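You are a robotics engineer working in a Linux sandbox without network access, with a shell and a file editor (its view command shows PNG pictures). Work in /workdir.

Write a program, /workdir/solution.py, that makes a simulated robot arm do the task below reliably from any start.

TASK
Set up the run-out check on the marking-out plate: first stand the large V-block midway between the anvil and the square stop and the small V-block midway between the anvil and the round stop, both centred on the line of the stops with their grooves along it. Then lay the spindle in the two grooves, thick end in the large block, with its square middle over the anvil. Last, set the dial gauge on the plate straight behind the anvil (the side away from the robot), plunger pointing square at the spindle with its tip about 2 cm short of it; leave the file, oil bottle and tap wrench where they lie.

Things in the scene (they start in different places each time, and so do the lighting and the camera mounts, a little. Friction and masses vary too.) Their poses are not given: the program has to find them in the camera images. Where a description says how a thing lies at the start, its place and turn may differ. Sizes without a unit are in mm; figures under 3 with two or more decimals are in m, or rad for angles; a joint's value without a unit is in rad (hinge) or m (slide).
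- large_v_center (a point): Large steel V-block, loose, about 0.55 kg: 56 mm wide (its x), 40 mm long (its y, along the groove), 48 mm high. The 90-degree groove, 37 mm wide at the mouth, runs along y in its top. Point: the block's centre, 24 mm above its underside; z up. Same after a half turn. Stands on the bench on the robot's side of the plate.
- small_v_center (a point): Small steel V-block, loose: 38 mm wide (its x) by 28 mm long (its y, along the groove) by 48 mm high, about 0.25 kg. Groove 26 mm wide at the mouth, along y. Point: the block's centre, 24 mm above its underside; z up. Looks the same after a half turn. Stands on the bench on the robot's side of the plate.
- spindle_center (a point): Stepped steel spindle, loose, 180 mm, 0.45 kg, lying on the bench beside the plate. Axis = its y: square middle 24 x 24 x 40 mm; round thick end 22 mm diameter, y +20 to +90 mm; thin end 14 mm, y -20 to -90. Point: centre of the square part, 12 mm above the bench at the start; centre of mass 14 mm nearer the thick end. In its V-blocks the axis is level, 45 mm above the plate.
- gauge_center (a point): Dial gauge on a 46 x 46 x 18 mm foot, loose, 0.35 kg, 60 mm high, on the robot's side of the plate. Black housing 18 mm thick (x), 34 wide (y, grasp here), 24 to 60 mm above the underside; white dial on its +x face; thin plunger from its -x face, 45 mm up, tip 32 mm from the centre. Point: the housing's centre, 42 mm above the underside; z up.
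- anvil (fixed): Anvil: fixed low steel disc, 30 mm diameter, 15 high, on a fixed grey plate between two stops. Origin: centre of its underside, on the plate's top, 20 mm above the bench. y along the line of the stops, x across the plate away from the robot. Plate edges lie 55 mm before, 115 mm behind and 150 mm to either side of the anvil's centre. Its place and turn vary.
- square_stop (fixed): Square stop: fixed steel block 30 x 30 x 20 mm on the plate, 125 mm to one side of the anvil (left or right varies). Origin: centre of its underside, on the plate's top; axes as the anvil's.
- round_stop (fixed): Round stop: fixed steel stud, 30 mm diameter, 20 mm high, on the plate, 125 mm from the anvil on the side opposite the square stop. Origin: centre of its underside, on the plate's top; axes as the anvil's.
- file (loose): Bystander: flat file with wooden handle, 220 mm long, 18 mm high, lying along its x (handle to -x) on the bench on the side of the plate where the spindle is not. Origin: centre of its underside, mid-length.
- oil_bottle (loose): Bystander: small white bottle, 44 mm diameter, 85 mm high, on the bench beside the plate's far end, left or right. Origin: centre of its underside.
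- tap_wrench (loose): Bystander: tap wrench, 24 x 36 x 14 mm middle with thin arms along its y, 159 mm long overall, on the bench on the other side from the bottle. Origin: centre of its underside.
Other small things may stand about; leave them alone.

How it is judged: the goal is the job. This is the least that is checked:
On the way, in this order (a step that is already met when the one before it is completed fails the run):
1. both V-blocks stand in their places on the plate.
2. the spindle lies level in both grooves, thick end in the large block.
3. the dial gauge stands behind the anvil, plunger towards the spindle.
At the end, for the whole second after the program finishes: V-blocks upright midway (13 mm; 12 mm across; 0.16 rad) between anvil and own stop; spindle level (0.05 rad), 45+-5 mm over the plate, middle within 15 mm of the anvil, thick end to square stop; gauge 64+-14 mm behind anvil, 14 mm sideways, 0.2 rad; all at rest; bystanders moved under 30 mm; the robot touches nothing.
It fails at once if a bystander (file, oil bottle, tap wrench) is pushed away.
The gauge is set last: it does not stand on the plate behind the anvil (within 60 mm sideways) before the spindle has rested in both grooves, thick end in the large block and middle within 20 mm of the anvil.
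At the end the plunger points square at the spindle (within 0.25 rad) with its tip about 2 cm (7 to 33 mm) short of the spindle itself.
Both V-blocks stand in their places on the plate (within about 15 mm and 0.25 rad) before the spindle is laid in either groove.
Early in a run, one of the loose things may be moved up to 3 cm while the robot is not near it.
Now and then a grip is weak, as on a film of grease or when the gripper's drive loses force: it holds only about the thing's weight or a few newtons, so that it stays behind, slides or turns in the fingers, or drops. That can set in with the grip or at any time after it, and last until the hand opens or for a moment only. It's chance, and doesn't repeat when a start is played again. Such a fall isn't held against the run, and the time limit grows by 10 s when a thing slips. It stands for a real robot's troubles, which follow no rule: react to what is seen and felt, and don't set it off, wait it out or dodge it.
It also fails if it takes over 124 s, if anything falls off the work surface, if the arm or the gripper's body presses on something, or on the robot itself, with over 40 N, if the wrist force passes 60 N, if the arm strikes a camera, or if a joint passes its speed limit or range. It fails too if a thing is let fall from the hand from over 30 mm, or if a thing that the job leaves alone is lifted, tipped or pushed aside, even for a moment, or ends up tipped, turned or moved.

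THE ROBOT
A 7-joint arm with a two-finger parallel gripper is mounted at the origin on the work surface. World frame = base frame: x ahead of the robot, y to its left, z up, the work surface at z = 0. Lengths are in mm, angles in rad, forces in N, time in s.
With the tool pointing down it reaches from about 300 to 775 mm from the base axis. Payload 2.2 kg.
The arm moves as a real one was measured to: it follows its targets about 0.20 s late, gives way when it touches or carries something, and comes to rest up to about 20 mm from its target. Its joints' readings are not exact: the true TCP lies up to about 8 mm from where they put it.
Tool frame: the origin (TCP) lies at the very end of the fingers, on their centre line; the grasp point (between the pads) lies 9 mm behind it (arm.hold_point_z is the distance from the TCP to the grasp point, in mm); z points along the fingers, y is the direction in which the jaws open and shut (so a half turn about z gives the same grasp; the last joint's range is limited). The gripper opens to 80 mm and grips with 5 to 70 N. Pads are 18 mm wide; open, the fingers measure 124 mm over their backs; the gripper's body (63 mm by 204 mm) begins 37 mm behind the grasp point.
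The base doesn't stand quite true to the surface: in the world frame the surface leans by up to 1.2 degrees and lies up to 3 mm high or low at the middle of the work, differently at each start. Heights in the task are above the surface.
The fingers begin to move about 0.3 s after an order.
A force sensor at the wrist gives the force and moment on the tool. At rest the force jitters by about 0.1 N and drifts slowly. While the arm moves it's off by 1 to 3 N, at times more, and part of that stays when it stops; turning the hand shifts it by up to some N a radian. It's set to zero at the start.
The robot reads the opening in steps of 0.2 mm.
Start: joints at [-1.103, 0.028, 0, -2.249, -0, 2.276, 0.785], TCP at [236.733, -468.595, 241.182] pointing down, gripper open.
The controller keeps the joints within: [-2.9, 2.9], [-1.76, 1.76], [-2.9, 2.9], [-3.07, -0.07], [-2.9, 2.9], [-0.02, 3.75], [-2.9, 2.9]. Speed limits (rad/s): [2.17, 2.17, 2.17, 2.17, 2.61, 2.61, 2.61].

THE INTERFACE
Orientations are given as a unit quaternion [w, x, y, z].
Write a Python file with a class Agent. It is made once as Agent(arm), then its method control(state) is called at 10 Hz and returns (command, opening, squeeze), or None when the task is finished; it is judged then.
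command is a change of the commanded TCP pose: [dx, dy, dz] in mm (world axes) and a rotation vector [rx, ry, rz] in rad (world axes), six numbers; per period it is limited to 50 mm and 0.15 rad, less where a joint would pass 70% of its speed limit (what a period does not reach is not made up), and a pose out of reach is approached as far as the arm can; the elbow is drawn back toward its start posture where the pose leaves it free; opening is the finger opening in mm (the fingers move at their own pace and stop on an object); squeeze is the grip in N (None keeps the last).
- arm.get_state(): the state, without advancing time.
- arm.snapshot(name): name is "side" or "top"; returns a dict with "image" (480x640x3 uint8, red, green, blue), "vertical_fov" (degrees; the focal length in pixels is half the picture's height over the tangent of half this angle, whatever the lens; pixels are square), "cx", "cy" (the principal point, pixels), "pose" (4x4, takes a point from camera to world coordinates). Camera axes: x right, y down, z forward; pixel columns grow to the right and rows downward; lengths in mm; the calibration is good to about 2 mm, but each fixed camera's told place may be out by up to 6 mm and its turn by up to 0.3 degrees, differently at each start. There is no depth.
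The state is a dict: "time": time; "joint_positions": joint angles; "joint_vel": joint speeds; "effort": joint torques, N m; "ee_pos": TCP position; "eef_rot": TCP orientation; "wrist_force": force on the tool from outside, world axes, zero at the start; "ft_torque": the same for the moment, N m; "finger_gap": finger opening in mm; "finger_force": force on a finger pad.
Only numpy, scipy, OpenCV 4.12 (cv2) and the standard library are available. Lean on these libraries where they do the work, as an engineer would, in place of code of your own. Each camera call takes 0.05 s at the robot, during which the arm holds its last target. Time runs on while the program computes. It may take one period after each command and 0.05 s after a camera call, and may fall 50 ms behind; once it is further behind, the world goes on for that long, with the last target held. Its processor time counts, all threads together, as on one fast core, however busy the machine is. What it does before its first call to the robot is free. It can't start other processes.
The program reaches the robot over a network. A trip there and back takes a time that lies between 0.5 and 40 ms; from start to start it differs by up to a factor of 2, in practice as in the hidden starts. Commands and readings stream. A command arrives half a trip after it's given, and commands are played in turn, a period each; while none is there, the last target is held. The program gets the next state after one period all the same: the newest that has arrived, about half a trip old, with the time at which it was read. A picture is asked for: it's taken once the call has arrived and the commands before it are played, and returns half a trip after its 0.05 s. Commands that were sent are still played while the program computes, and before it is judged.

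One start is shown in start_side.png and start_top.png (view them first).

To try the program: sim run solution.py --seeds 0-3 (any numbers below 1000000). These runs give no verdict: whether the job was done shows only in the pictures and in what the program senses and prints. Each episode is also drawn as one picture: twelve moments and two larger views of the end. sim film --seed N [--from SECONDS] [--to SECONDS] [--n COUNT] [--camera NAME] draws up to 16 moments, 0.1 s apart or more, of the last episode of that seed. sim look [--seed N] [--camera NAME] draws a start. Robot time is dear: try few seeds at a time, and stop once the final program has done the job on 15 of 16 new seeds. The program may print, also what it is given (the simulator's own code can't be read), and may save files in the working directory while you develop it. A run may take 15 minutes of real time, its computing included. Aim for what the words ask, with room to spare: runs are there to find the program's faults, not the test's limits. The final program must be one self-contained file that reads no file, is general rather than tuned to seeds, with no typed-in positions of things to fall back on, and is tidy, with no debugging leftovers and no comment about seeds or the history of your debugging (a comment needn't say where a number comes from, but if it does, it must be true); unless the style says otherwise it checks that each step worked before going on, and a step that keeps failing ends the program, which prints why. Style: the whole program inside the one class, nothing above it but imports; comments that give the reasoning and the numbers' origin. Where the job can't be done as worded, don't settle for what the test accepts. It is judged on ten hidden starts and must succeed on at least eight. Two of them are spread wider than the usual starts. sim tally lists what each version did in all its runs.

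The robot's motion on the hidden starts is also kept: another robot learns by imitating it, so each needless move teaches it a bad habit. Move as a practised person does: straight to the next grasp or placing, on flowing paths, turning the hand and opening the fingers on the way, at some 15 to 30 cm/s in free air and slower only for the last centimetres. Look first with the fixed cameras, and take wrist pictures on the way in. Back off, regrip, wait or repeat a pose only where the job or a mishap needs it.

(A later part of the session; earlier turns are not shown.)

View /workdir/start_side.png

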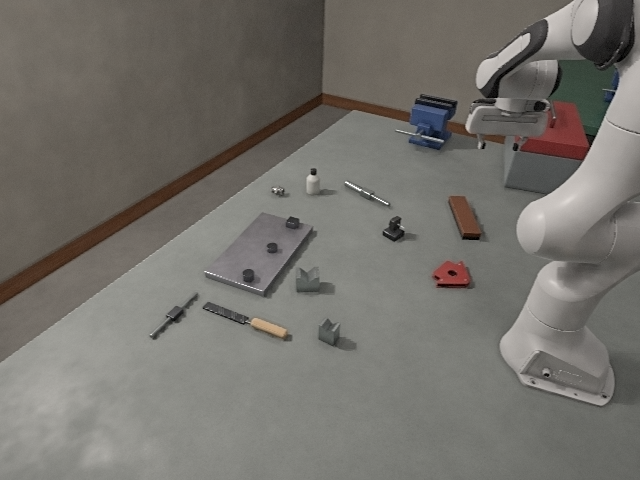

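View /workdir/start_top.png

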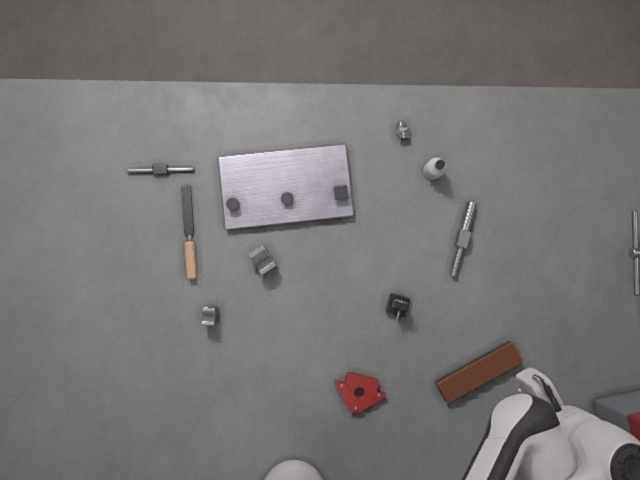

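```bash
cd /workdir; cat > solution.py <<'E'
from types import SimpleNamespace as Record

import cv2
import numpy as np
from scipy import fft, ndimage, optimize
from scipy.spatial.transform import Rotation


class Agent:
    """Sets up the run-out check: large V-block, small V-block, spindle, dial gauge.

    Seeing: steel on a grey bench has no colour of its own, so things are found by matching the
    edges of their known shapes in both fixed cameras.
    Frame: all is planned in the "scene frame", which is the top camera's as told, with the plate's
    top at z = 20. The side camera and the arm are both measured into that frame, so the errors of
    the camera mounts and of the joint readings drop out.
    Moving: a move is a sum of overlapping minimum-jerk strokes (up, over, down).
    The job is a generator that yields once per control period. Units: mm, rad, N, s.
    """

    ORDER = ("large", "small", "spindle", "gauge")
    # Each thing as boxes (centre, full size) about its own centre, from the task's dimensions.
    # The gauge's centre is taken at half its height.
    BOXES = {
        "large": [((0, 0, 0), (56, 40, 48))],
        "small": [((0, 0, 0), (38, 28, 48))],
        "spindle": [((0, 0, 0), (24, 40, 24)), ((0, 55, 0), (22, 70, 22)), ((0, -55, 0), (14, 70, 14))],
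        "gauge": [((0, 0, -21), (46, 46, 18)), ((0, 0, 9), (18, 34, 42)), ((-20, 0, 15), (24, 5, 5))],
        "bottle": [((0, 0, 0), (44, 44, 85))],
        "plate": [((30, 0, -10), (170, 300, 20)), ((0, 0, 7.5), (30, 30, 15)),
                  ((0, 125, 10), (30, 30, 20)), ((0, -125, 10), (30, 30, 20))],
    }
    # Ways to hold a thing: (its axis along the jaws, width, TCP in its frame, cost in s).
    # Blocks: high, so that they hang from the pads and the fingertips pass over the plate, the
    # stops and the file; along the groove only if crowded, as the groove takes part of that face.
    # Spindle: on the square, 10 mm toward the centre of mass; other places only if crowded.
    GRIPS = {
        "large": [(0, 56, (0, 0, 2), 0), (1, 40, (0, 0, -2), 0.8)],
        "small": [(0, 38, (0, 0, 2), 0), (1, 28, (0, 0, 0), 0.8)],
        "spindle": [(0, 24, (0, y, z), 0.05 * (10 - y) + 0.1 * (z + 6)) for y in (10, 0, -8) for z in (-6, -2, 2)],
        "gauge": [(1, 34, (0, 0, 2), 0)],
    }
    SQUEEZE = 50.0      # some ten times the heaviest part's weight
    ATTEMPTS = 4        # per thing, before the program gives up
    SPEED = 320.0       # peak of a stroke; its mean is 1 / 1.875 of that
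    TURN_SPEED = 1.3    # peak, under the limit of 0.15 rad per period
    CREEP = 18.0        # speed while feeling for the touch-down
    # Share of a step of the target that the arm covers in each later period, fitted to logged moves.
    ARM_RESPONSE = np.array([0.08, 0.23, 0.41, 0.31, 0.07, -0.05, -0.05])
    # The dark disc on top of the wrist, measured in the top camera: it lies on the tool's axis.
    DISC_BEHIND_TCP, DISC_RADIUS = 293.0, 33.4
    MATCH = 0.36        # edge scores: true fits were mostly 0.4 to 0.7, false ones up to about 0.35
    # The top picture is redrawn on this grid (x rows, y columns), which spans the arm's reach.
    MAP_CORNER, MAP_SHAPE, CELL = np.array([150.0, -576.0]), (256, 384), 3.0
    DOWN = np.diag([1.0, -1.0, -1.0])   # the tool's orientation when its three angles are zero

    def __init__(self, arm):
        cv2.setNumThreads(1)
        self.arm = arm
        self.shapes = self.build_shapes()
        self.stencils = {name: self.build_stencils(name) for name in ("plate", "spindle")}
        self.things = {}
        self.side_fix = np.zeros(6)     # shift and turn of the side camera
        self.lean = np.zeros(2)         # slope of the bench
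        self.hand_fixes = []            # (where, scene xy minus reported xy) of the TCP
        self.height_fixes = []          # scene z minus reported z of the TCP
        self.state = self.pose = None
        self.clock = 0.0
        self.strokes = []
        self.trim = np.zeros(6)         # where the hand is minus where its commands should put it
        self.trim_gain = np.ones(6)
        self.opening, self.squeeze = 80.0, self.SQUEEZE
        self.job = self.run()

    def control(self, state):
        self.read(state)
        try:
            next(self.job)
        except StopIteration:
            return None
        except RuntimeError as reason:
            print(f"Stopped: {reason}.")
            return None
        return self.command(), self.opening, self.squeeze

    # ------------------------------------------------------------------ the job

    def run(self):
        """Always work on the first step that is not met, so that a mishap simply repeats a step."""
        self.survey()
        attempts = dict.fromkeys(self.ORDER, 0)
        while True:
            if any(thing.lost for thing in self.things.values()):
                yield from self.search()
            name = self.next_step()
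            if name is None:
                yield from self.final_check()
                if self.next_step() is None:
                    print("Done: blocks, spindle and gauge were each seen in place.")
                    return
                continue
            attempts[name] += 1
            if attempts[name] > self.ATTEMPTS:
                raise RuntimeError(f"{name} is not in place after {self.ATTEMPTS} attempts")
            # After a mishap a later part may lie on the plate; it goes back to where it came from.
            for later in self.ORDER[max(2, self.ORDER.index(name) + 1):]:
                if self.on_plate(self.things[later].pos) and name != "spindle":
                    yield from self.transfer(later, self.things[later].home, name)
                    break
            else:
                yield from self.transfer(name, self.goal(name), name)

    def next_step(self):
        return next((name for name in self.ORDER if not self.in_place(name)), None)

    def goal(self, name):
        """Blocks: half of 125 mm to the stop. Spindle: on the line through the two grooves as they
        were seen. Gauge: 12 (half the square) + 20 (gap) + 32 (plunger) behind that line."""
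        plate = self.things["plate"]
        if name in ("large", "small"):
            side = self.square_side if name == "large" else -self.square_side
            return self.resting(name, plate.pos + plate.rot[:, 1] * 62.5 * side, plate.rot)
        large, small = self.things["large"].pos, self.things["small"].pos
        across = plate.rot[:, 0]
        middle = plate.pos + across * (((large + small) / 2 - plate.pos) @ across)
        if name == "gauge":
            return self.resting(name, middle + 64 * across, plate.rot)
        rot = self.yawed(np.arctan2(small[0] - large[0], large[1] - small[1]))[0]
        return Record(pos=middle + [0, 0, 45], rot=rot)

    def in_place(self, name):
        """The limits are about two thirds of the task's, which leaves room for the cameras' error."""
        thing, goal = self.things[name], self.goal(name)
        if thing.lost:
            return False
        turn = goal.rot.T @ thing.rot
        yaw = abs(np.arctan2(turn[0, 1], turn[1, 1]))
        if name in ("large", "small"):
            yaw = min(yaw, np.pi - yaw)
        level = abs(turn[2, 1]) < 0.06 if name == "spindle" else turn[2, 2] > 0.99
        off = abs(goal.rot.T @ (thing.pos - goal.pos))
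        return bool(level and yaw < 0.12 and np.all(off < (8, 9, 6)))

    def transfer(self, name, goal, step):
        thing = self.things[name]
        grip = yield from self.approach(name, goal, step)
        if grip is None:
            return
        # The fingers take half a second to close: time enough to check the earlier steps.
        self.opening, self.trim_gain = 0.0, np.zeros(6)
        yield
        self.look(skip=name)
        yield from self.fingers_stop()
        if abs(self.state["finger_gap"] - grip.width) > 4:
            yield from self.let_go(name, grip, f"the fingers closed to {self.state['finger_gap']:.0f} mm")
            return
        earlier = self.ORDER[:self.ORDER.index(step)]
        if self.next_step() != step or (step != "small" and any(self.things[n].unseen for n in earlier)):
            yield from self.let_go(name, grip, "an earlier step needs another look")
            return
        # The jaws have centred the thing; across them it stays where it was seen.
        hand = self.hand_rot(self.pose)
        inside = hand.T @ (thing.pos - self.pose[:3]) * [1, 0, 1]
        target = np.r_[goal.pos - self.hand_rot(grip.place) @ inside, grip.place[3:]]
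        held = np.vstack([self.hand_points(grip.width), self.body_points(name) @ grip.in_hand.T + inside])
        outcome = yield from self.carry(name, grip, target, held)
        thing.pos = self.pose[:3] + self.hand_rot(self.pose) @ inside
        thing.rot = self.hand_rot(self.pose) @ grip.in_hand
        if outcome:
            yield from self.let_go(name, grip, outcome)
            return
        thing.pos[2], thing.rot, thing.unseen = goal.pos[2], goal.rot, True
        self.opening = min(80.0, grip.width + 24)
        yield
        self.look(skip=name)
        yield from self.fingers_open(grip.width)

    def approach(self, name, goal, step):
        """Bring the open fingers round the thing. Returns the grip, or None if that went wrong."""
        thing = self.things[name]
        grip = self.choose_grip(name, goal)
        over, down = self.travel(grip.pick, self.hand_points(grip.opening))
        looked = False
        self.trim_gain = np.ones(6)
        while not self.arrived(down, 2.5):
            if self.clock > over.start:
                self.opening = grip.opening
            # The last look, as late as leaves time to swerve: the thing may have been moved.
            if not looked and np.hypot(*(self.reference() - grip.pick)[:2]) < 150:
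                looked, was = True, thing.pos
                self.look()
                if self.next_step() != step or any(t.lost for t in self.things.values()):
                    self.halt(self.reference())
                    return None
                old, grip = grip, self.choose_grip(name, goal, grip if np.linalg.norm(thing.pos - was) < 5 else None)
                change = grip.pick - old.pick
                swerve = self.stroke(change, self.clock, max(self.duration(change), over.end - self.clock))
                delay = max(0.0, swerve.end - over.end) if grip.way != old.way or np.linalg.norm(change[:2]) > 5 else 0
                if down.start > self.clock:
                    down.start, down.end = down.start + delay, down.end + delay
            if self.push()[2] > 8 or np.linalg.norm(self.push()) > 15:
                self.halt(self.pose)
                if self.pose[2] - grip.pick[2] < 5:     # the fingertips met the bench: deep enough
                    break
                yield from self.let_go(name, grip, "the hand met something on the way in")
                return None
            yield
        return grip

    def carry(self, name, grip, target, held):
        """Carry the thing to its place and feel it down. Returns what went wrong, or None."""
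        # The free move ends 4 mm high; the creep overlaps its tail, so the hand never stops between.
        over, down = self.travel(target + [0, 0, 4, 0, 0, 0], held, skip=name)
        self.trim_gain = np.ones(6)
        hanging = []
        while True:
            yield
            if self.state["finger_gap"] < grip.width - 5:
                self.halt(self.pose)
                return "it slipped out of the fingers"
            height = self.pose[2] - target[2]
            if self.clock < down.start + 0.3 or len(hanging) < 3:
                hanging.append(self.state["wrist_force"][2])
                if np.linalg.norm(self.push()) > 25:
                    self.halt(self.pose)
                    return "it met something on the way"
                continue
            # Touch-down: the weight (2.5 N or more) comes off the wrist and the support pushes back.
            if self.state["wrist_force"][2] - np.median(hanging[-5:]) > 4.5:
                break
            if height < -8:
                self.halt(self.pose)
                return "no support was felt under it"
            if self.clock > down.end - 0.2:
                self.trim_gain[2] = 0
                self.origin[2] -= 0.1 * self.CREEP
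        self.halt(self.pose)
        return f"it touched down {height:.0f} mm too high" if height > 7 else None

    def let_go(self, name, grip, reason):
        """After a mishap: open, back out along the fingers and have the thing looked for."""
        print(f"{name}: {reason}; looking again.")
        self.things[name].lost = True
        self.opening = min(80.0, grip.width + 24)
        yield from self.fingers_open(grip.width)

    def fingers_stop(self):
        deadline, last = self.clock + 2, np.inf
        start = self.state["finger_gap"]
        while self.clock < deadline and (last - self.state["finger_gap"] > 0.5 or start - last < 2):
            last = self.state["finger_gap"]
            yield

    def fingers_open(self, width):
        deadline = self.clock + 2
        while self.state["finger_gap"] < width + 3:
            if self.clock > deadline:
                raise RuntimeError("the fingers do not open")
            yield

    def final_check(self):
        """Rise clear of the gauge and look; move further off only if that leaves something hidden."""
        self.trim_gain = np.ones(6)
        rise = self.stroke(np.array([0, 0, 90, 0, 0, 0]), self.clock, 0.9)
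        while self.clock < rise.end + 0.1:
            yield
        self.look()
        for thing in self.things.values():
            thing.lost |= thing.unseen

    def search(self):
        """Uncover the places where things went missing, then find them in whatever way they lie."""
        names = [name for name, thing in self.things.items() if thing.lost]
        views = self.views
        spots = np.vstack([self.resting(n, self.things[n].pos, np.eye(3)).pos + self.grid(50, 1) for n in names])
        spots = np.vstack([spots] + [self.things[n].pos for n in ("large", "small")])
        here = self.reference()
        options = [np.r_[here[:2] + shift[:2], 150, here[3], 0, 0] for shift in self.grid(60, 4)]
        options = [p for p in options if 330 < np.hypot(*p[:2]) < 720 and abs(self.last_joint(p)) < 2.75]
        vantage = min(options, key=lambda p: np.linalg.norm(p[:2] - here[:2])
                      + 600 * sum(self.hidden(v, spots, p).mean() for v in views))
        self.trim_gain = np.ones(6)
        _, down = self.travel(vantage, self.hand_points(self.opening), skip=names[0])
        while self.clock < down.end + 0.3:
            yield
        self.look()
        for name, thing in self.things.items():
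            if thing.lost:
                fit = self.find(name)
                if fit.score < self.MATCH - 0.04:
                    raise RuntimeError(f"{name} cannot be found again")
                thing.pos, thing.rot, thing.lost, thing.unseen = fit.pos, fit.rot, False, False
        yield

    # ------------------------------------------------------------------ grips and paths

    def choose_grip(self, name, goal, keep=None):
        """The quickest grip that clears the neighbours and keeps the last joint in its range."""
        thing, here = self.things[name], self.reference()
        goals = [goal.rot] + ([goal.rot @ self.yawed(np.pi)[0]] if name in ("large", "small") else [])
        grips = []
        for index, (axis, width, point, cost) in enumerate(self.GRIPS[name]):
            # The fingers come from between "up" as it lies and "up" as it will stand: straight
            # down for an upright thing, and at 45 degrees at both ends for one that has toppled.
            jaws = np.eye(3)[axis]
            inward = -(thing.rot[2] + [0, 0, 1])
            inward[axis] = 0
            if abs(thing.rot[2, axis]) > 0.5 or np.linalg.norm(inward) < 1.1:
                continue
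            inward /= np.linalg.norm(inward)
            if thing.rot[2, 2] < 0.7:
                point = np.array([0, 0, -2]) + 4 * inward
            for sign in (1, -1):
                hand = np.c_[np.cross(sign * jaws, inward), sign * jaws, inward]
                for k, goal_rot in enumerate(goals):
                    if keep and keep.way != (index, sign, k):
                        continue
                    pick = self.hand_pose(thing.pos + thing.rot @ point, thing.rot @ hand)
                    place = self.hand_pose(goal.pos + goal_rot @ point, goal_rot @ hand)
                    if max(abs(self.last_joint(pick)), abs(self.last_joint(place))) > (2.85 if keep else 2.75):
                        continue
                    turning = abs(pick - here)[3:].max() + abs(place - pick)[3:].max()
                    for play in (24, 12):
                        opening = min(80.0, width + play)
                        room = self.clearance(self.placed(self.hand_points(opening), np.array([pick, place])), name).min()
                        grips.append(Record(
                            way=(index, sign, k), pick=pick, place=place, width=width, opening=opening, in_hand=hand.T,
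                            room=room, cost=cost + turning / self.TURN_SPEED + (24 - play) / 12 + 0.6 * max(0, 7 - room)))
        if not grips:
            raise RuntimeError(f"{name} lies so that the hand cannot set it right")
        return min(grips, key=lambda grip: grip.cost)

    def travel(self, target, points, skip=None):
        """Plan up, over and down: as low and with corners as round as keeps the points clear."""
        start = self.reference(np.inf)
        flat = (target - start) * [1, 1, 0, 1, 1, 1]
        line = start + np.outer(np.linspace(0, 1, 14), flat)
        for apex in max(start[2], target[2]) + np.arange(0, 161, 10):
            line[:, 2] = apex
            swept = self.placed(points, line)
            if self.clearance(swept, skip).min() > 16 and swept[..., 2].min() > 30:
                break
        up, down = (np.array([0, 0, z, 0, 0, 0]) for z in (apex - start[2], target[2] - apex))
        t_up, t_over, t_down = self.duration(up), self.duration(flat), 1.25 * self.duration(down)
        u = np.linspace(0, 1, 12)

        def overlap(end, lift, t_lift, way):
            """How much of a vertical stroke may run together with the level one."""
            for share in (1.0, 0.85, 0.7, 0.55, 0.4, 0.25):
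                shared = min(share * t_lift, t_over / 1.6)
                level = np.outer(self.ease(u * shared / t_over), way)
                poses = end + np.outer(self.ease(1 - (1 - u) * shared / t_lift), lift)
                straight, swept = self.placed(points, poses), self.placed(points, poses + level)
                # Near the end the points are close to things anyway; ask for room as they swing out.
                need = np.minimum(12, 1.5 * np.linalg.norm(swept - straight, axis=-1).max(1) - 1.5)
                room = np.minimum(self.clearance(swept, skip), swept[..., 2].min(1))
                if np.all((room > need) | (need < 0)):
                    return shared
            return 0.0

        rise = self.stroke(up, self.clock, t_up)
        over = self.stroke(flat, rise.end - overlap(start, up, t_up, flat), t_over)
        return over, self.stroke(down, over.end - overlap(target, -down, t_down, -flat), t_down)

    def clearance(self, points, skip):
        """Least distance from each set of points to the boxes of all things but one."""
        room = np.full(len(points), np.inf)
        for name, thing in self.things.items():
            if name != skip and not thing.lost:
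                local = (points - thing.pos) @ thing.rot
                for centre, size in self.BOXES[name]:
                    out = abs(local - centre) - np.array(size) / 2
                    distance = np.linalg.norm(np.maximum(out, 0), axis=-1) + np.minimum(out.max(-1), 0)
                    room = np.minimum(room, distance.min(1))
        return room

    @staticmethod
    def hand_points(gap):
        """Outline of the fingers (15 mm thick at the tip, 24 at the root) and of the gripper's body."""
        fingers = [(x, side * (gap / 2 + y), -z) for x in (-10, 10) for side in (-1, 1)
                   for y, z in ((0, 0), (15, 0), (0, 18), (17, 18), (24, 32))]
        body = [(x, y, -46) for x in (-31, 0, 31) for y in np.linspace(-102, 102, 13)]
        wrist = [(x, 0, z) for x in (-48, 48) for z in (-115, -160)]
        return np.array(fingers + body + wrist)

    def body_points(self, name):
        corners = np.array([(x, y, z) for x in (-1, 1) for y in (-1, -0.33, 0.33, 1) for z in (-1, 1)]) / 2
        return np.vstack([np.array(centre) + corners * size for centre, size in self.BOXES[name]])

    def placed(self, points, poses):
        return points @ self.hand_rot(poses).transpose(0, 2, 1) + poses[:, None, :3]

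    def hand_rot(self, pose):
        """A hand pose is (x, y, z, yaw, pitch, roll), the angles counted from pointing down."""
        return Rotation.from_euler("ZYX", pose[..., 3:]).as_matrix() @ self.DOWN

    def hand_pose(self, pos, rot):
        """The yaw is unwrapped so that it tells the last joint's angle (see last_joint)."""
        angles = Rotation.from_matrix(rot @ self.DOWN).as_euler("ZYX")
        middle = np.arctan2(pos[1], pos[0]) + np.pi / 4
        angles[0] = middle + (angles[0] - middle + np.pi) % (2 * np.pi) - np.pi
        return np.r_[pos, angles]

    @staticmethod
    def last_joint(pose):
        """At the start pose joint 7 is at pi / 4 and the yaw equals the arm's bearing."""
        return np.arctan2(pose[1], pose[0]) + np.pi / 4 - pose[3]

    # ------------------------------------------------------------------ following the strokes

    @staticmethod
    def ease(u):
        u = np.clip(u, 0, 1)
        return u ** 3 * (10 - 15 * u + 6 * u * u)

    def duration(self, change):
        """Long strokes are bound by speed, short ones by acceleration (about 1 m/s2)."""
        length, turn = np.linalg.norm(change[:3]), abs(change[3:]).max()
        return max(1.875 * length / self.SPEED, 1.875 * turn / self.TURN_SPEED,
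                   0.075 * np.sqrt(length), 0.9 * np.sqrt(turn), 0.1)

    def stroke(self, change, start, duration):
        self.strokes.append(Record(change=change, start=start, end=start + duration))
        return self.strokes[-1]

    def reference(self, time=None):
        time = self.clock if time is None else time
        return self.origin + sum(s.change * self.ease((time - s.start) / (s.end - s.start)) for s in self.strokes)

    def halt(self, pose):
        self.origin, self.strokes, self.trim_gain = pose.copy(), [], np.zeros(6)

    def arrived(self, stroke, tolerance):
        """The arm's own lag is 0.3 s; past twice that, what is left will not go by waiting."""
        error = np.linalg.norm((self.pose - self.reference(np.inf))[:3])
        return self.clock > stroke.end + 0.6 or (self.clock > stroke.end - 0.2 and error < tolerance)

    def push(self):
        """Force on the hand since the fingers were last at work, the sensor's drift left out."""
        return self.state["wrist_force"] - self.force_zero

    def read(self, state):
        reported = self.hand_pose(state["ee_pos"], Rotation.from_quat(state["eef_rot"], scalar_first=True).as_matrix())
        if self.state is None:
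            self.origin, self.force_zero = reported.copy(), np.zeros(3)
            self.sent = [(state["time"], reported)]
            self.before = (state["time"] - 0.1, reported)
        else:
            # A long pause for thought must not make the path jump.
            self.clock += min(state["time"] - self.state["time"], 0.12)
            self.before = (self.state["time"], self.reported)
        self.state, self.reported = state, reported
        self.pose = reported + self.hand_fix(reported)

    def command(self):
        """The arm rests up to 20 mm off its target. That offset is estimated, by comparing the
        hand with the lagged commands, and taken off the next command."""
        now = self.state["time"]
        times, poses = np.array([t for t, _ in self.sent]), np.array([p for _, p in self.sent])
        past = np.array([np.interp(now - 0.1 * np.arange(7), times, column) for column in poses.T])
        error = self.pose - past @ self.ARM_RESPONSE - self.trim
        # Along the path the error is mostly the network's delay, which passes by itself.
        speed = past[:, 1] - past[:, 3]
        for part, fast in ((slice(0, 3), 8.0), (slice(3, 6), 0.04)):
            error[part] -= speed[part] * (speed[part] @ error[part]) / (speed[part] @ speed[part] + fast ** 2)
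        self.trim += 0.35 * self.trim_gain * error
        self.force_zero += 0.1 * self.push() * self.trim_gain[2]
        last, new = poses[-1], self.reference(self.clock + 0.1) - self.trim
        for part, most in ((slice(0, 3), 45.0), (slice(3, 6), 0.145)):
            new[part] = last[part] + (new - last)[part] / max(1, np.linalg.norm((new - last)[part]) / most)
        self.sent = self.sent[-20:] + [(max(now, times[-1]) + 1e-4, last), (now + 0.1, new)]
        turn = Rotation.from_matrix(self.hand_rot(new) @ self.hand_rot(last).T).as_rotvec()
        return np.r_[(new - last)[:3], turn]

    # ------------------------------------------------------------------ finding things

    def survey(self):
        """Find everything from one pair of pictures, while the arm is still out of the way."""
        top, side = views = self.views = [self.view(name) for name in ("top", "side")]
        field, xy, free = self.bench_map(top)
        self.find_plate(views, *self.proposals("plate", field, xy, free, 1)[0])
        free &= ~self.on_plate(xy, 10)

        fits = [self.refine("spindle", views, self.best(
            "spindle", views, np.r_[place, 12], self.yawed(yaw + np.array([-0.04, 0, 0.04])),
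            self.grid(2.5, 3, (-3, 0, 3)), True), 2) for place, yaw in self.proposals("spindle", field, xy, free, 4)]
        found = {"spindle": max(fits, key=lambda fit: fit.score - self.tint(top, fit))}

        # Compact things show as patches with edges in many directions. The larger shapes choose
        # first, since the small block's outline also fits parts of them.
        spread = cv2.GaussianBlur(abs(field), (0, 0), 5) - abs(self.blur(field, 5))
        patches = [xy[cell] for cell in self.peaks(spread * free, 16)]
        for name in ("large", "gauge", "bottle", "small"):
            rots, height = self.yawed(self.turns(name)), self.half_height(name, np.eye(3))
            fits = [self.best(name, views, np.r_[p, height], rots, self.grid(3.5, 6), True) for p in patches]
            fits = [self.refine(name, views, self.best(
                name, views, fit.pos, self.yawed([-0.1, 0, 0.1]) @ fit.rot, self.grid(2, 2, (-6, -3, 0, 3, 6)), True), 2)
                for fit in sorted(fits, key=lambda fit: -fit.score)[:3]]
            fit = max(fits, key=lambda fit: fit.score)
            if name != "bottle" or fit.score > self.MATCH:      # the bottle is only an obstacle
                found[name] = fit
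                patches = [p for p in patches if np.hypot(*(p - fit.pos[:2])) > 35]

        self.adjust(views, found)
        for name, fit in found.items():
            fit = self.refine(name, views, self.resting(name, fit.pos, fit.rot))
            if fit.score < self.MATCH - 0.08:
                raise RuntimeError(f"{name} is not to be seen")
            rot = self.thick_end_ahead(views, fit) if name == "spindle" else fit.rot
            self.things[name] = Record(pos=fit.pos, rot=rot, home=Record(pos=fit.pos, rot=rot), lost=False, unseen=False)

    def find_plate(self, views, place, yaw):
        top, side = views
        rots = self.yawed(yaw + np.array([-0.02, 0, 0.02]))
        fits = {sign: self.refine(name, [top], self.best(name, [top], np.r_[place, 20], rots, self.grid(2, 3), True))
                for sign, name in ((1, "plate"), (-1, "mirrored plate"))}
        self.square_side = max(fits, key=lambda sign: fits[sign].score)
        self.plate_shape = "plate" if self.square_side > 0 else "mirrored plate"
        fit = fits[self.square_side]
        if fit.score < 0.5:
            raise RuntimeError("the plate is not to be seen")
        self.things["plate"] = Record(pos=fit.pos, rot=fit.rot, lost=False, unseen=False)
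        # First, rough alignment of the side camera: the two mounts' errors add up to some 30 mm.
        seen = self.best(self.plate_shape, [side], fit.pos, rots, self.grid(2.5, 13), True)
        self.side_fix[:3] = fit.pos - self.refine(self.plate_shape, [side], seen).pos
        self.aim(side)

    def adjust(self, views, found):
        """Fit the side camera's pose and the bench's lean so that both cameras agree on all things."""
        top, side = views
        plate, pairs = self.things["plate"], []
        for name, fit in {self.plate_shape: plate, **found}.items():
            own = [self.refine(name, [v], self.best(name, [v], fit.pos, fit.rot[None], self.grid(1.5, 4), True))
                   for v in views]
            height = 20 if fit is plate else self.half_height(name, fit.rot)
            pairs.append((fit, height, *(self.project(v, o.pos) for v, o in zip(views, own))))

        def place(fit, height, pixel):
            return self.back_project(top, pixel, height + (fit.pos - plate.pos)[:2] @ self.lean)

        # Spreads from the task: 6 mm and 0.3 degrees at most per camera, 1.2 degrees of lean.
        spread = np.array([5, 5, 5, 0.004, 0.004, 0.004, 0.01, 0.01])

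        def residuals(x):
            self.side_fix, self.lean = np.split(x * spread, [6])
            self.aim(side)
            miss = np.array([self.project(side, place(fit, z, a)) - b for fit, z, a, b in pairs]) / 0.6
            return np.r_[miss.real, miss.imag, x]

        residuals(optimize.least_squares(residuals, np.zeros(8), loss="soft_l1").x)
        for fit, height, pixel, _ in pairs[1:]:
            fit.pos = place(fit, height, pixel)

    def look(self, skip=None):
        """Take both pictures, measure the hand in them and follow the things that are in view."""
        self.views = [self.view(name) for name in ("top", "side")]
        self.measure_hand(*self.views)
        spindle_laid = self.in_place("spindle")
        for name, thing in self.things.items():
            if name in (skip, "plate") or thing.lost or (spindle_laid and name in ("large", "small")):
                continue
            points = thing.pos + self.body_points(name) @ thing.rot.T
            views = [v for v in self.views if self.hidden(v, points, v.hand).mean() < 0.15]
            if not views:
                continue
            near = self.refine(name, views, self.best(name, views, thing.pos, thing.rot[None], self.grid(2, 2), True))
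            fit = near
            if near.score < self.MATCH + 0.08:      # moved by up to 30 mm, perhaps
                wide = self.best(name, views, thing.pos, self.yawed(np.arange(-4, 5) * 0.08) @ thing.rot, self.grid(3.5, 10), True)
                wide = self.refine(name, views, wide)
                fit = wide if wide.score > near.score + 0.05 else near
            from_above = views[0].name == "top"
            if fit.score > self.MATCH - 0.06:
                # The side camera alone is the less exact, so it only reports real changes.
                if from_above or thing.unseen or np.linalg.norm(fit.pos - thing.pos) > 5:
                    thing.pos, thing.rot = fit.pos, fit.rot
                thing.unseen = False
            elif from_above and name != "bottle":
                thing.lost = True

    def find(self, name):
        """Search outward from where a thing was lost, tile by tile, in every way it can lie."""
        thing, views = self.things[name], self.views
        known = [(self.plate_shape if n == "plate" else n, t) for n, t in self.things.items() if not t.lost]
        views = [self.without(v, known) for v in views]
        ways = {"spindle": [(0, 0)], "gauge": [(0, 0), (0, 1.85), (0, -1.3), (1.7, 0), (-1.7, 0)]}.get(
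            name, [(0, 0), (np.pi / 2, 0), (0, np.pi / 2), (np.pi, 0)])
        best = Record(score=0)
        for tile in sorted(self.grid(42, 3), key=np.linalg.norm):
            for way in Rotation.from_euler("xy", ways).as_matrix():
                upright = way[2, 2] > 0.9
                rots = self.yawed(self.turns(name) if upright else np.arange(28) * np.pi / 14) @ way
                centre = self.resting(name, thing.pos + tile, way).pos
                shifts = self.grid(4.2, 5)
                shifts[:, 2] = self.floor(centre + shifts) - self.floor(centre)
                # The spindle may lie across things at any height, which only the top view forgives.
                fit = self.best(name, views[:1] if name == "spindle" else views, centre, rots, shifts, True)
                if fit.score > 0.6 * best.score:
                    fit = self.settle(name, views, fit)
                    best = max(best, fit, key=lambda f: f.score)
            if best.score > self.MATCH + 0.08:
                break
        if name == "spindle":
            best.rot = self.thick_end_ahead(views, best)
        return best

    def settle(self, name, views, fit):
        """Refine a fit, letting the thing also lie higher or aslant if that fits clearly better."""
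        flat = self.refine(name, views, self.best(name, views, fit.pos, fit.rot[None], self.grid(2, 2), True))
        ray = (views[0].eye - fit.pos) / (views[0].eye - fit.pos)[2]
        slants = [(a, 0) for a in np.arange(-7, 8) * 0.07] if name == "spindle" else [
            (a, b) for a in np.arange(-2, 3) * 0.2 for b in np.arange(-2, 3) * 0.2]
        tilts = Rotation.from_euler("xy", slants).as_matrix()
        heading = fit.rot if name == "spindle" else np.eye(3)
        shifts = np.vstack([self.grid(3, 1) + ray * z for z in np.arange(0, 58 if name == "spindle" else 16, 3)])
        free = self.best(name, views, fit.pos, heading @ tilts @ heading.T @ fit.rot, shifts, True)
        free = self.refine(name, views, free, 2)
        if free.score < flat.score + 0.05:
            return flat
        free.score -= 0.03
        return free

    def thick_end_ahead(self, views, fit):
        """Turn the spindle's y toward its thick end. Highlights and shadows mislead the edges, but
        both ends are lit alike: across them the shading is the same, stretched by 22 / 14."""
        axis, vote = fit.rot[:, 1], 0.0
        for view in views:
            across = np.cross(axis, view.eye - fit.pos)
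            across /= np.linalg.norm(across)

            def shading(end, radius):
                offsets = radius * np.linspace(-1.4, 1.4, 25) + np.arange(-3.5, 3.6, 0.5)[:, None]
                points = fit.pos + end * axis * np.linspace(30, 84, 22)[:, None, None, None] + across * offsets[..., None]
                return np.log(self.sample(view.grey, self.project(view, points)) + 15).mean(0)

            for end in (1, -1):
                thick, thin = shading(end, 11)[:, None], shading(-end, 7)
                vote -= end * np.log(((thick - thin).std(-1) / (thick.std(-1) + thin.std(-1))).min())
        return fit.rot if vote > 0 else fit.rot @ self.yawed(np.pi)[0]

    def tint(self, view, fit):
        """Penalty that tells the file, with its wooden handle, from the spindle."""
        pixels = self.project(view, fit.pos + np.outer(np.linspace(-85, 85, 30), fit.rot[:, 1]))
        return 0.01 * max(0, self.sample(view.redness, pixels).mean() - 10)

    def on_plate(self, points, margin=0):
        plate = self.things["plate"]
        local = (points[..., :2] - plate.pos[:2]) @ plate.rot[:2, :2]
        return np.all(abs(local - (30, 0)) < np.add((85, 150), margin), axis=-1)

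    def floor(self, points):
        return (points - self.things["plate"].pos)[..., :2] @ self.lean + 20 * self.on_plate(points)

    def half_height(self, name, rot):
        return -(self.body_points(name) @ rot[2]).min()

    def resting(self, name, pos, rot):
        return Record(pos=np.r_[pos[:2], self.floor(pos) + self.half_height(name, rot)], rot=rot)

    # ------------------------------------------------------------------ finding the hand

    def hand_fix(self, pose):
        """Scene pose minus reported pose of the hand; nearer measurements count for more."""
        fix = np.zeros(6)
        if self.hand_fixes:
            where, shift, weight = (np.array(column) for column in zip(*self.hand_fixes))
            fix[:2] = np.average(shift, axis=0, weights=weight / (((where - pose[:3]) ** 2).sum(1) + 60 ** 2))
        if self.height_fixes:
            fix[2] = np.median(self.height_fixes)
        return fix

    def measure_hand(self, top, side):
        """x and y from the disc on the wrist in the top view, z from the black pads in the side view."""
        disc = top.hand[:3] - self.DISC_BEHIND_TCP * self.hand_rot(top.hand)[:, 2]
        fit = Record(pos=disc, rot=self.hand_rot(top.hand))
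        fit = self.refine("disc", [top], self.best("disc", [top], disc, fit.rot[None], self.grid(1.5, 12), True))
        if fit.score > 0.55:
            moving = np.linalg.norm(self.reported[:3] - self.before[1][:3]) > 2
            self.hand_fixes.append((top.hand[:3], top.fix[:2] + (fit.pos - disc)[:2], 0.3 if moving else 1.0))
        tcp, rot = side.hand[:3] - side.fix[:3] + self.hand_fix(side.hand)[:3], self.hand_rot(side.hand)
        sight = (side.eye - tcp)[:2] / np.linalg.norm((side.eye - tcp)[:2])
        if self.hand_fixes and abs(sight @ rot[:2, 1]) < 0.8:      # else the body hides the pads
            gap = self.state["finger_gap"] / 2
            self.shapes["pads"] = np.concatenate([self.prism(self.rectangle(0, y, 17, 7), "z", -18, 0, 3)
                                                  for y in (gap + 4, -gap - 4)])
            fit = self.best("pads", [side], tcp, rot[None], self.grid(1, 2, np.arange(-14, 14.1, 0.7)))
            if fit.score > self.MATCH:
                self.height_fixes.append(self.hand_fix(side.hand)[2] + fit.pos[2] - tcp[2])
        self.pose = self.reported + self.hand_fix(self.reported)

    def hidden(self, view, points, hand):
        """Which points the arm hides from a camera. The arm is a chain of balls, with the link
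        lengths of a Franka Panda and the elbow in the vertical plane through the wrist."""
        rot = self.hand_rot(hand)
        local = [(0, y, -72, 34) for y in (-75, -38, 0, 38, 75)] + [(0, 0, -z, 50) for z in (130, 175, 220, 260)]
        local += [(0, side * (self.opening / 2 + 10), -20, 16) for side in (-1, 1)]
        balls = [np.r_[hand[:3] + rot @ ball[:3], ball[3]] for ball in np.array(local)]
        out = np.r_[hand[:2], 0] / np.hypot(*hand[:2])
        left, shoulder = np.array([-out[1], out[0], 0]), np.array([0, 0, 333])
        wrist = hand[:3] - 219 * rot[:, 2] - 88 * out
        span = np.linalg.norm(wrist - shoulder)
        along, ahead = (wrist - shoulder) / span, (span ** 2 + 327 ** 2 - 393 ** 2) / (2 * span)
        elbow = shoulder + ahead * along + np.sqrt(max(0, 327 ** 2 - ahead ** 2)) * np.cross(along, left)
        for u in np.linspace(0, 1, 7):
            balls += [np.r_[wrist + u * (elbow - wrist) + 70 * (1 - u) * left, 55],
                      np.r_[elbow + u * (shoulder - elbow), 75]]
        balls = np.array(balls + [np.r_[wrist, 55]])
        rays = (points - view.eye) / np.linalg.norm(points - view.eye, axis=1)[:, None]
        reach = balls[:, :3] - view.eye
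        return np.any((reach ** 2).sum(1) - (rays @ reach.T) ** 2 < balls[:, 3] ** 2, axis=1)

    # ------------------------------------------------------------------ shapes and edge matching

    @staticmethod
    def rectangle(a, b, width, height):
        return np.array([(-width, -height), (width, -height), (width, height), (-width, height)]) / 2 + (a, b)

    @staticmethod
    def circle(a, b, diameter, corners=16):
        angle = np.arange(corners) * 2 * np.pi / corners
        return np.c_[np.cos(angle), np.sin(angle)] * diameter / 2 + (a, b)

    @staticmethod
    def prism(profile, axis, low, high, step=4.0):
        """Edge samples of an extruded polygon: point, tangent, the two faces' normals, and how many
        of those faces the camera must see (least, most) for the edge to show."""
        profile = np.array(profile, float)
        run = np.roll(profile, -1, 0) - profile
        normal = np.c_[run[:, 1], -run[:, 0], np.zeros(len(run))] / np.hypot(*run.T)[:, None]
        order = {"x": [2, 0, 1], "y": [0, 2, 1], "z": [0, 1, 2]}[axis]
        rows = []

        def edge(start, span, faces, shows):
            count = max(1, round(np.linalg.norm(span) / step))
            for u in (np.arange(count) + 0.5) / count:
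                rows.append(np.vstack([np.array([start + u * span, span / count, *faces])[:, order], (*shows, 0)]))

        for i, corner in enumerate(profile):
            bend = np.cross(normal[i - 1], normal[i])[2]
            shows = (2, 2) if bend < 0 else (1, 1) if bend < 0.6 else (1, 2)    # hollow, round, sharp
            edge(np.r_[corner, low], np.array([0, 0, high - low]), (normal[i - 1], normal[i]), shows)
            for level, cap in ((low, -1), (high, 1)):
                edge(np.r_[corner, level], np.r_[run[i], 0], (normal[i], (0, 0, cap)), (1, 2))
        return np.array(rows)

    def build_shapes(self):
        prism, rectangle, circle = self.prism, self.rectangle, self.circle

        def block(width, length, mouth):
            w, m = width / 2, mouth / 2
            outline = [(-w, -24), (w, -24), (w, 24), (m, 24), (0, 24 - m), (-m, 24), (-w, 24)]
            return [prism(outline, "y", -length / 2, length / 2)]

        def plate(side):
            return [prism(rectangle(30, 0, 170, 300), "z", -20, 0, 12), prism(circle(0, 0, 30), "z", 0, 15),
                    prism(rectangle(0, 125 * side, 30, 30), "z", 0, 20), prism(circle(0, -125 * side, 30), "z", 0, 20)]

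        parts = {
            "large": block(56, 40, 37), "small": block(38, 28, 26), "plate": plate(1), "mirrored plate": plate(-1),
            # Both ends get the mean diameter, so that highlights cannot skew the fit, and the
            # square, whose edges are the crisp ones, counts double.
            "spindle": 2 * [prism(rectangle(0, 0, 24, 24), "y", -20, 20)]
                       + [prism(circle(0, 0, 18), "y", *ends, 6) for ends in ((20, 90), (-90, -20))],
            # The plunger's thickness and the bottle's shoulder and cap are read off the pictures.
            "gauge": [prism(rectangle(0, 0, 46, 46), "z", -30, -12), prism(rectangle(0, 0, 18, 34), "z", -6, 30),
                      prism(circle(0, 15, 5, 12), "x", -32, -9, 3)],
            "bottle": [prism(circle(0, 0, 43), "z", -42, 12), prism(circle(0, 0, 20), "z", 27, 42)],
            "disc": [prism(circle(0, 0, 2 * self.DISC_RADIUS, 48), "z", 0, 0.1)],
        }
        return {name: np.concatenate(pieces) for name, pieces in parts.items()}

    @staticmethod
    def turns(name):
        """Yaws to try, close enough that a shape's rim moves some 3 mm either way between them."""
        if name == "plate":     # its x points away from the robot
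            return np.arange(-1.0, 1.01, 0.04)
        count, span = {"large": (16, 1), "small": (12, 1), "spindle": (40, 1), "gauge": (28, 2), "bottle": (1, 1)}[name]
        return np.arange(count) * span * np.pi / count

    @staticmethod
    def yawed(angles):
        return Rotation.from_rotvec(np.outer(angles, (0, 0, 1))).as_matrix()

    @staticmethod
    def grid(step, count, heights=(0,)):
        line = np.arange(-count, count + 1) * float(step)
        return np.stack(np.meshgrid(line, line, heights), -1).reshape(-1, 3)

    def edges(self, name, rots, pos, eye):
        shape = self.shapes[name]
        points, tangents, *normals = (shape[:, i] @ rots.transpose(0, 2, 1) for i in range(4))
        points = points + pos
        facing = sum(((eye - points) * normal).sum(-1) > 0 for normal in normals)
        return points, tangents, (facing >= shape[:, 4, 0]) & (facing <= shape[:, 4, 1])

    def build_stencils(self, name):
        """Spectra of a shape's edges seen from straight above, one per yaw."""
        stencils = []
        for points, tangents, shows in zip(*self.edges(name, self.yawed(self.turns(name)), 0, np.array([1, 1, 1e5]))):
            along = tangents[shows, 1] + 1j * tangents[shows, 0]
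            stencil = np.zeros(self.MAP_SHAPE, np.complex64)
            np.add.at(stencil, tuple(np.rint(points[shows, :2] / self.CELL).astype(int).T), -along ** 2 / (abs(along) + 1e-6))
            stencils.append(fft.fft2(stencil).conj())
        return stencils

    def bench_map(self, top):
        """Edges of the top picture on the map's grid, the cells' places, and which cells may hold a
        part: those within reach and not next to anything red or wooden."""
        corners = np.float32([(0, 0), (300, 0), (300, 200), (0, 200)])
        pixels = self.project(top, np.c_[self.MAP_CORNER + corners[:, ::-1] * self.CELL, [25] * 4])
        warp = cv2.getPerspectiveTransform(np.float32(np.c_[pixels.real, pixels.imag]), corners)
        grey, redness = (cv2.warpPerspective(image, warp, self.MAP_SHAPE[::-1], borderMode=cv2.BORDER_REPLICATE)
                         for image in (top.grey, top.redness))
        xy = self.MAP_CORNER + np.moveaxis(np.indices(self.MAP_SHAPE), 0, -1) * self.CELL
        radius = np.linalg.norm(xy, axis=-1)
        free = (radius > 260) & (radius < 950) & (cv2.dilate(cv2.blur(redness, (3, 3)), np.ones((9, 9))) < 35)
        return self.blur(self.edge_field(grey), 0.7), xy, free

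    def proposals(self, name, field, xy, free, count):
        spectrum = fft.fft2(field)
        scores = np.array([fft.ifft2(spectrum * stencil).real for stencil in self.stencils[name]])
        return [(xy[cell], self.turns(name)[scores[:, cell[0], cell[1]].argmax()])
                for cell in self.peaks(scores.max(0) * free, count)]

    @staticmethod
    def peaks(values, count):
        cells = np.argwhere((values == cv2.dilate(values, np.ones((15, 15)))) & (values > 0))
        return [tuple(cell) for cell in cells[np.argsort(-values[tuple(cells.T)])[:count]]]

    def best(self, name, views, pos, rots, shifts, coarse=False):
        """The best of all rots and shifts. The score is the share of the shape's visible edge
        length that runs along edges in the pictures; edges that cross it count against."""
        total = length = 0
        for view in views:
            points, tangents, shows = self.edges(name, rots, pos, view.eye)
            points, tangents, shows = (a[:, shows.any(0)] for a in (points, tangents, shows))
            pixels = self.project(view, points)
            along = (self.project(view, points + tangents) - pixels) * shows
            wanted = (-along ** 2 / (abs(along) + 1e-6)).conj().astype(np.complex64)
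            moves = self.project(view, pos + shifts) - self.project(view, pos)
            at = pixels.astype(np.complex64)[:, None] + moves.astype(np.complex64)[:, None]
            got = cv2.remap(self.channels(view.coarse if coarse else view.fine),
                            self.channels(at.reshape(-1, at.shape[-1])), None, cv2.INTER_LINEAR)
            total = total + (got.view(np.complex64).reshape(at.shape) @ wanted[..., None])[..., 0].real
            length = length + abs(along).sum(1)[:, None]
        scores = total / length
        i, j = np.unravel_index(scores.argmax(), scores.shape)
        return Record(pos=pos + shifts[j], rot=rots[i], score=float(scores[i, j]))

    def refine(self, name, views, fit, lift=0):
        radius = np.hypot(*self.shapes[name][:, 0, :2].T).mean()
        for step in (1.4, 0.5):
            fit = self.best(name, views, fit.pos, self.yawed(np.arange(-2, 3) * step / radius) @ fit.rot,
                            self.grid(step, 2, np.arange(-lift, lift + 1) * step))
        return fit

    # ------------------------------------------------------------------ cameras

    def view(self, name):
        shot = self.arm.snapshot(name)
        self.read(self.arm.get_state())
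        # The picture is from the start of the call's 0.05 s, the state from its end.
        then, earlier = self.before
        hand = self.pose - (self.reported - earlier) * min(1, self.SHOT_AGE / max(self.state["time"] - then, 1e-3))
        image = shot["image"]
        view = Record(name=name, told=np.array(shot["pose"]), centre=complex(shot["cx"], shot["cy"]),
                      focal=len(image) / 2 / np.tan(np.radians(shot["vertical_fov"]) / 2),
                      grey=cv2.cvtColor(image, cv2.COLOR_RGB2GRAY).astype(np.float32),
                      redness=cv2.subtract(image[..., 0], image[..., 2]), hand=hand, fix=self.pose - self.reported)
        view.fine = self.edge_field(view.grey)
        view.coarse = self.blur(view.fine, 0.9)
        self.aim(view)
        return view

    SHOT_AGE = 0.05

    def without(self, view, known):
        """A copy of a view with the edges of known things rubbed out."""
        keep = np.ones(view.grey.shape, np.float32)
        for name, thing in known:
            points, tangents, shows = self.edges(name, thing.rot[None], thing.pos, view.eye)
            ends = np.stack([self.project(view, (points + sign * tangents / 2)[shows]) for sign in (-1, 1)], 1)
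            cv2.polylines(keep, list(np.rint(np.stack([ends.real, ends.imag], -1)).astype(np.int32)), False, 0, 2)
        return Record(**{**vars(view), "fine": view.fine * keep, "coarse": self.blur(view.fine * keep, 0.9)})

    def aim(self, view):
        fix = self.side_fix if view.name == "side" else np.zeros(6)
        view.eye = view.told[:3, 3] + fix[:3]
        view.rot = Rotation.from_rotvec(fix[3:]).as_matrix() @ view.told[:3, :3]

    @staticmethod
    def project(view, points):
        """Pixels are complex numbers: column + i row."""
        seen = (points - view.eye) @ view.rot
        return view.centre + view.focal * (seen[..., 0] + 1j * seen[..., 1]) / seen[..., 2]

    @staticmethod
    def back_project(view, pixel, z):
        slope = (pixel - view.centre) / view.focal
        ray = view.rot @ (slope.real, slope.imag, 1)
        return view.eye + ray * (z - view.eye[2]) / ray[2]

    @staticmethod
    def edge_field(grey):
        """Per pixel, the edge's strength (0 to 1) and twice its angle, as a complex number. Doubling
        makes dark-to-light and light-to-dark alike; strength levels off above 1 % per pixel, just
        over the noise, so that faint edges count as much as glints and shadows."""
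        scale = 8 * (cv2.blur(grey, (7, 7)) + 15)
        slope = cv2.merge([cv2.Sobel(grey, cv2.CV_32F, *d) / scale for d in ((1, 0), (0, 1))]).view(np.complex64)[..., 0]
        size = abs(slope)
        return slope * slope * (1 / (size * (size + 0.012) + 1e-4))

    @staticmethod
    def channels(field):
        return field.view(np.float32).reshape(*field.shape, 2)

    def blur(self, field, sigma):
        return cv2.GaussianBlur(self.channels(field), (0, 0), sigma).view(np.complex64)[..., 0]

    @staticmethod
    def sample(image, pixels):
        return ndimage.map_coordinates(image, [pixels.imag, pixels.real], order=1, mode="nearest")
E
cat > devtail.py <<'E'

import pickle, os, time
Base = Agent
class Tap:
    def __init__(s, arm, shots): s.arm=arm; s.shots=shots
    def snapshot(s, n):
        r=s.arm.snapshot(n); s.shots.append((n,r,s.arm.get_state())); return r
    def get_state(s): return s.arm.get_state()
class Agent(Base):
    def __init__(s, arm):
        np.set_printoptions(suppress=True,precision=1,linewidth=200)
        s.shots=[]; s.log=[]; s.ev=[]; s.cpu=0
        super().__init__(Tap(arm,s.shots))
    def say(s,*a):
        s.ev.append('%.1f '%s.state['time']+' '.join(str(x) for x in a))
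    def control(s, st):
        t=time.process_time()
        try: r=super().control(st)
        except Exception:
            import traceback; print(traceback.format_exc()); r=None
        t=time.process_time()-t
        s.log.append((st,s.pose.copy(),s.reference(),s.trim.copy(),s.opening,t))
        if r is None or st['time']>120:
            r=None
            k=len(os.listdir('/workdir/log'))
            pickle.dump((s.log,s.shots,s.ev,{n:vars(t) for n,t in s.things.items()}),open('/workdir/log/r%03d.pkl'%k,'wb'))
            print('LOG',k,'slow steps',[(round(l[0]['time'],1),round(l[5],2)) for l in s.log if l[5]>.15])
            print('\n'.join(e for e in s.ev if VERBOSE or '!' in e))
            if 'gauge' in s.things: print('END',' | '.join(s.err(n) for n in s.ORDER))
        return r
    def err(s,n):
        t=s.things[n]; p=s.things['plate']; g=p.rot.T@(t.pos-p.pos)-{'large':(0,62.5*s.square_side,24),'small':(0,-62.5*s.square_side,24),'spindle':(0,0,45),'gauge':(64,0,30)}[n]
        r=p.rot.T@t.rot; y=np.arctan2(r[1,0],r[0,0]); y=(y+np.pi/2)%np.pi-np.pi/2
        return '%s %s %.2f'%(n,g[:2],y)
    def survey(s):
        super().survey(); s.say('survey',{n:(t.pos[:2].round().tolist(),round(float(np.arctan2(t.rot[1,0],t.rot[0,0])),2)) for n,t in s.things.items()},s.lean*1000)
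    def refine(s,name,views,fit,lift=0):
        f=super().refine(name,views,fit,lift); s.last=getattr(s,'last',{}); s.last[name]=(''.join(v.name[0] for v in views),round(f.score,2)); return f
    def best(s,name,*a,**k):
        f=super().best(name,*a,**k)
        if name=='pads': s.last['pads']=(round(f.score,2),(f.pos-a[1]))
        return f
    def look(s,skip=None):
        old={n:t.pos.copy() for n,t in s.things.items()}; s.last={}; a,b=len(s.hand_fixes),len(s.height_fixes)
        super().look(skip)
        s.say('look at',s.pose[:3].round(),'v',((s.reported-s.before[1])[:3]/.05).round(),'fix',s.hand_fixes[-1][1] if len(s.hand_fixes)>a else None,np.array(s.height_fixes[b:]),s.last)
        for n,t in s.things.items():
            if np.linalg.norm(t.pos-old[n])>4: s.say('! moved',n,t.pos-old[n],s.last[n])
            if t.lost: s.say('! lost',n,s.last.get(n))
    def choose_grip(s,name,goal,keep=None):
        g=super().choose_grip(name,goal,keep); s.say('! tight' if g.room<5 else '','grip',name,g.way,g.opening,'room %.0f'%g.room,g.pick[3:].round(2).tolist(),g.place[3:].round(2).tolist()); return g
    def travel(s,*a,**k):
        o,d=super().travel(*a,**k); u=s.strokes[-3]; s.say('travel up %.0f %.1fs over %.1f-%.1f down %.0f %.1f-%.1f'%(u.change[2],u.end-s.clock,o.start-s.clock,o.end-s.clock,d.change[2],d.start-s.clock,d.end-s.clock)); return o,d
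    def carry(s,name,grip,target,held):
        s.say('held',name,'gap %.1f'%s.state['finger_gap'],'off',(s.pose-grip.pick)[:3])
        r=yield from super().carry(name,grip,target,held); s.say('! '+r if r else 'down',(s.pose-target)[:3],'gap %.1f'%s.state['finger_gap']); return r
    def let_go(s,name,grip,reason):
        s.say('! letgo',name,reason); yield from super().let_go(name,grip,reason)
    def find(s,name):
        f=super().find(name); s.say('! found',name,round(f.score,2),f.pos,'up',f.rot[2].round(2).tolist()); return f
E
cat > dev.sh <<'E'
# usage: dev.sh seeds verbose [extra file]
(cat solution.py; echo "VERBOSE=$2"; cat devtail.py $3) > dev.py; sim run dev.py --seeds $1
E
cat > lg.py <<'E'
import pickle,sys,numpy as np
np.set_printoptions(suppress=True,precision=1,linewidth=220,floatmode='fixed')
log,shots,ev,_=pickle.load(open('log/r%03d.pkl'%int(sys.argv[1]),'rb'))
a,b=map(float,sys.argv[2:4])
for st,p,r,tr,op,t in log:
    if a<=st['time']<=b: print('%.2f'%st['time'],p[:3],'%.2f'%p[3],'ref',(r-p)[:3],'trim',tr[:3],'F',st['wrist_force'],'M',(st['ft_torque']*100).round().astype(int),'op %.0f gap %.1f ff %.1f cpu %.2f'%(op,st['finger_gap'],st['finger_force'],t))
if len(sys.argv)>4: print('\n'.join(ev))
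E
cat > off.py <<'E'
import pickle,numpy as np,time,glob,sys
from solution import Agent
class Arm:
    def snapshot(s,n): return s.d[n]
    def get_state(s): return s.d['st']
arm=Arm(); A=Agent(arm); np.set_printoptions(suppress=True,precision=2,linewidth=200)
for k in range(40):
    arm.d=pickle.load(open('data/s%03d.pkl'%k,'rb')); A.things={}; A.side_fix=np.zeros(6); A.read(arm.d['st']); t=time.process_time(); A.survey(); t=time.process_time()-t
    s='%d %.2fs thick %.1f bottle %d'%(k,t,A.things['spindle'].rot[0,1],'bottle' in A.things)
    for n in A.ORDER:
        goal=A.goal(n); g=A.choose_grip(n,goal); s+=' | %s %s op%d room %.0f'%(n[:2],g.way,g.opening,g.room); A.things[n].pos,A.things[n].rot=goal.pos,goal.rot
    print(s,'reach %.0f'%np.hypot(*g.place[:2]))
E
OMP_NUM_THREADS=1 python3 off.py
```

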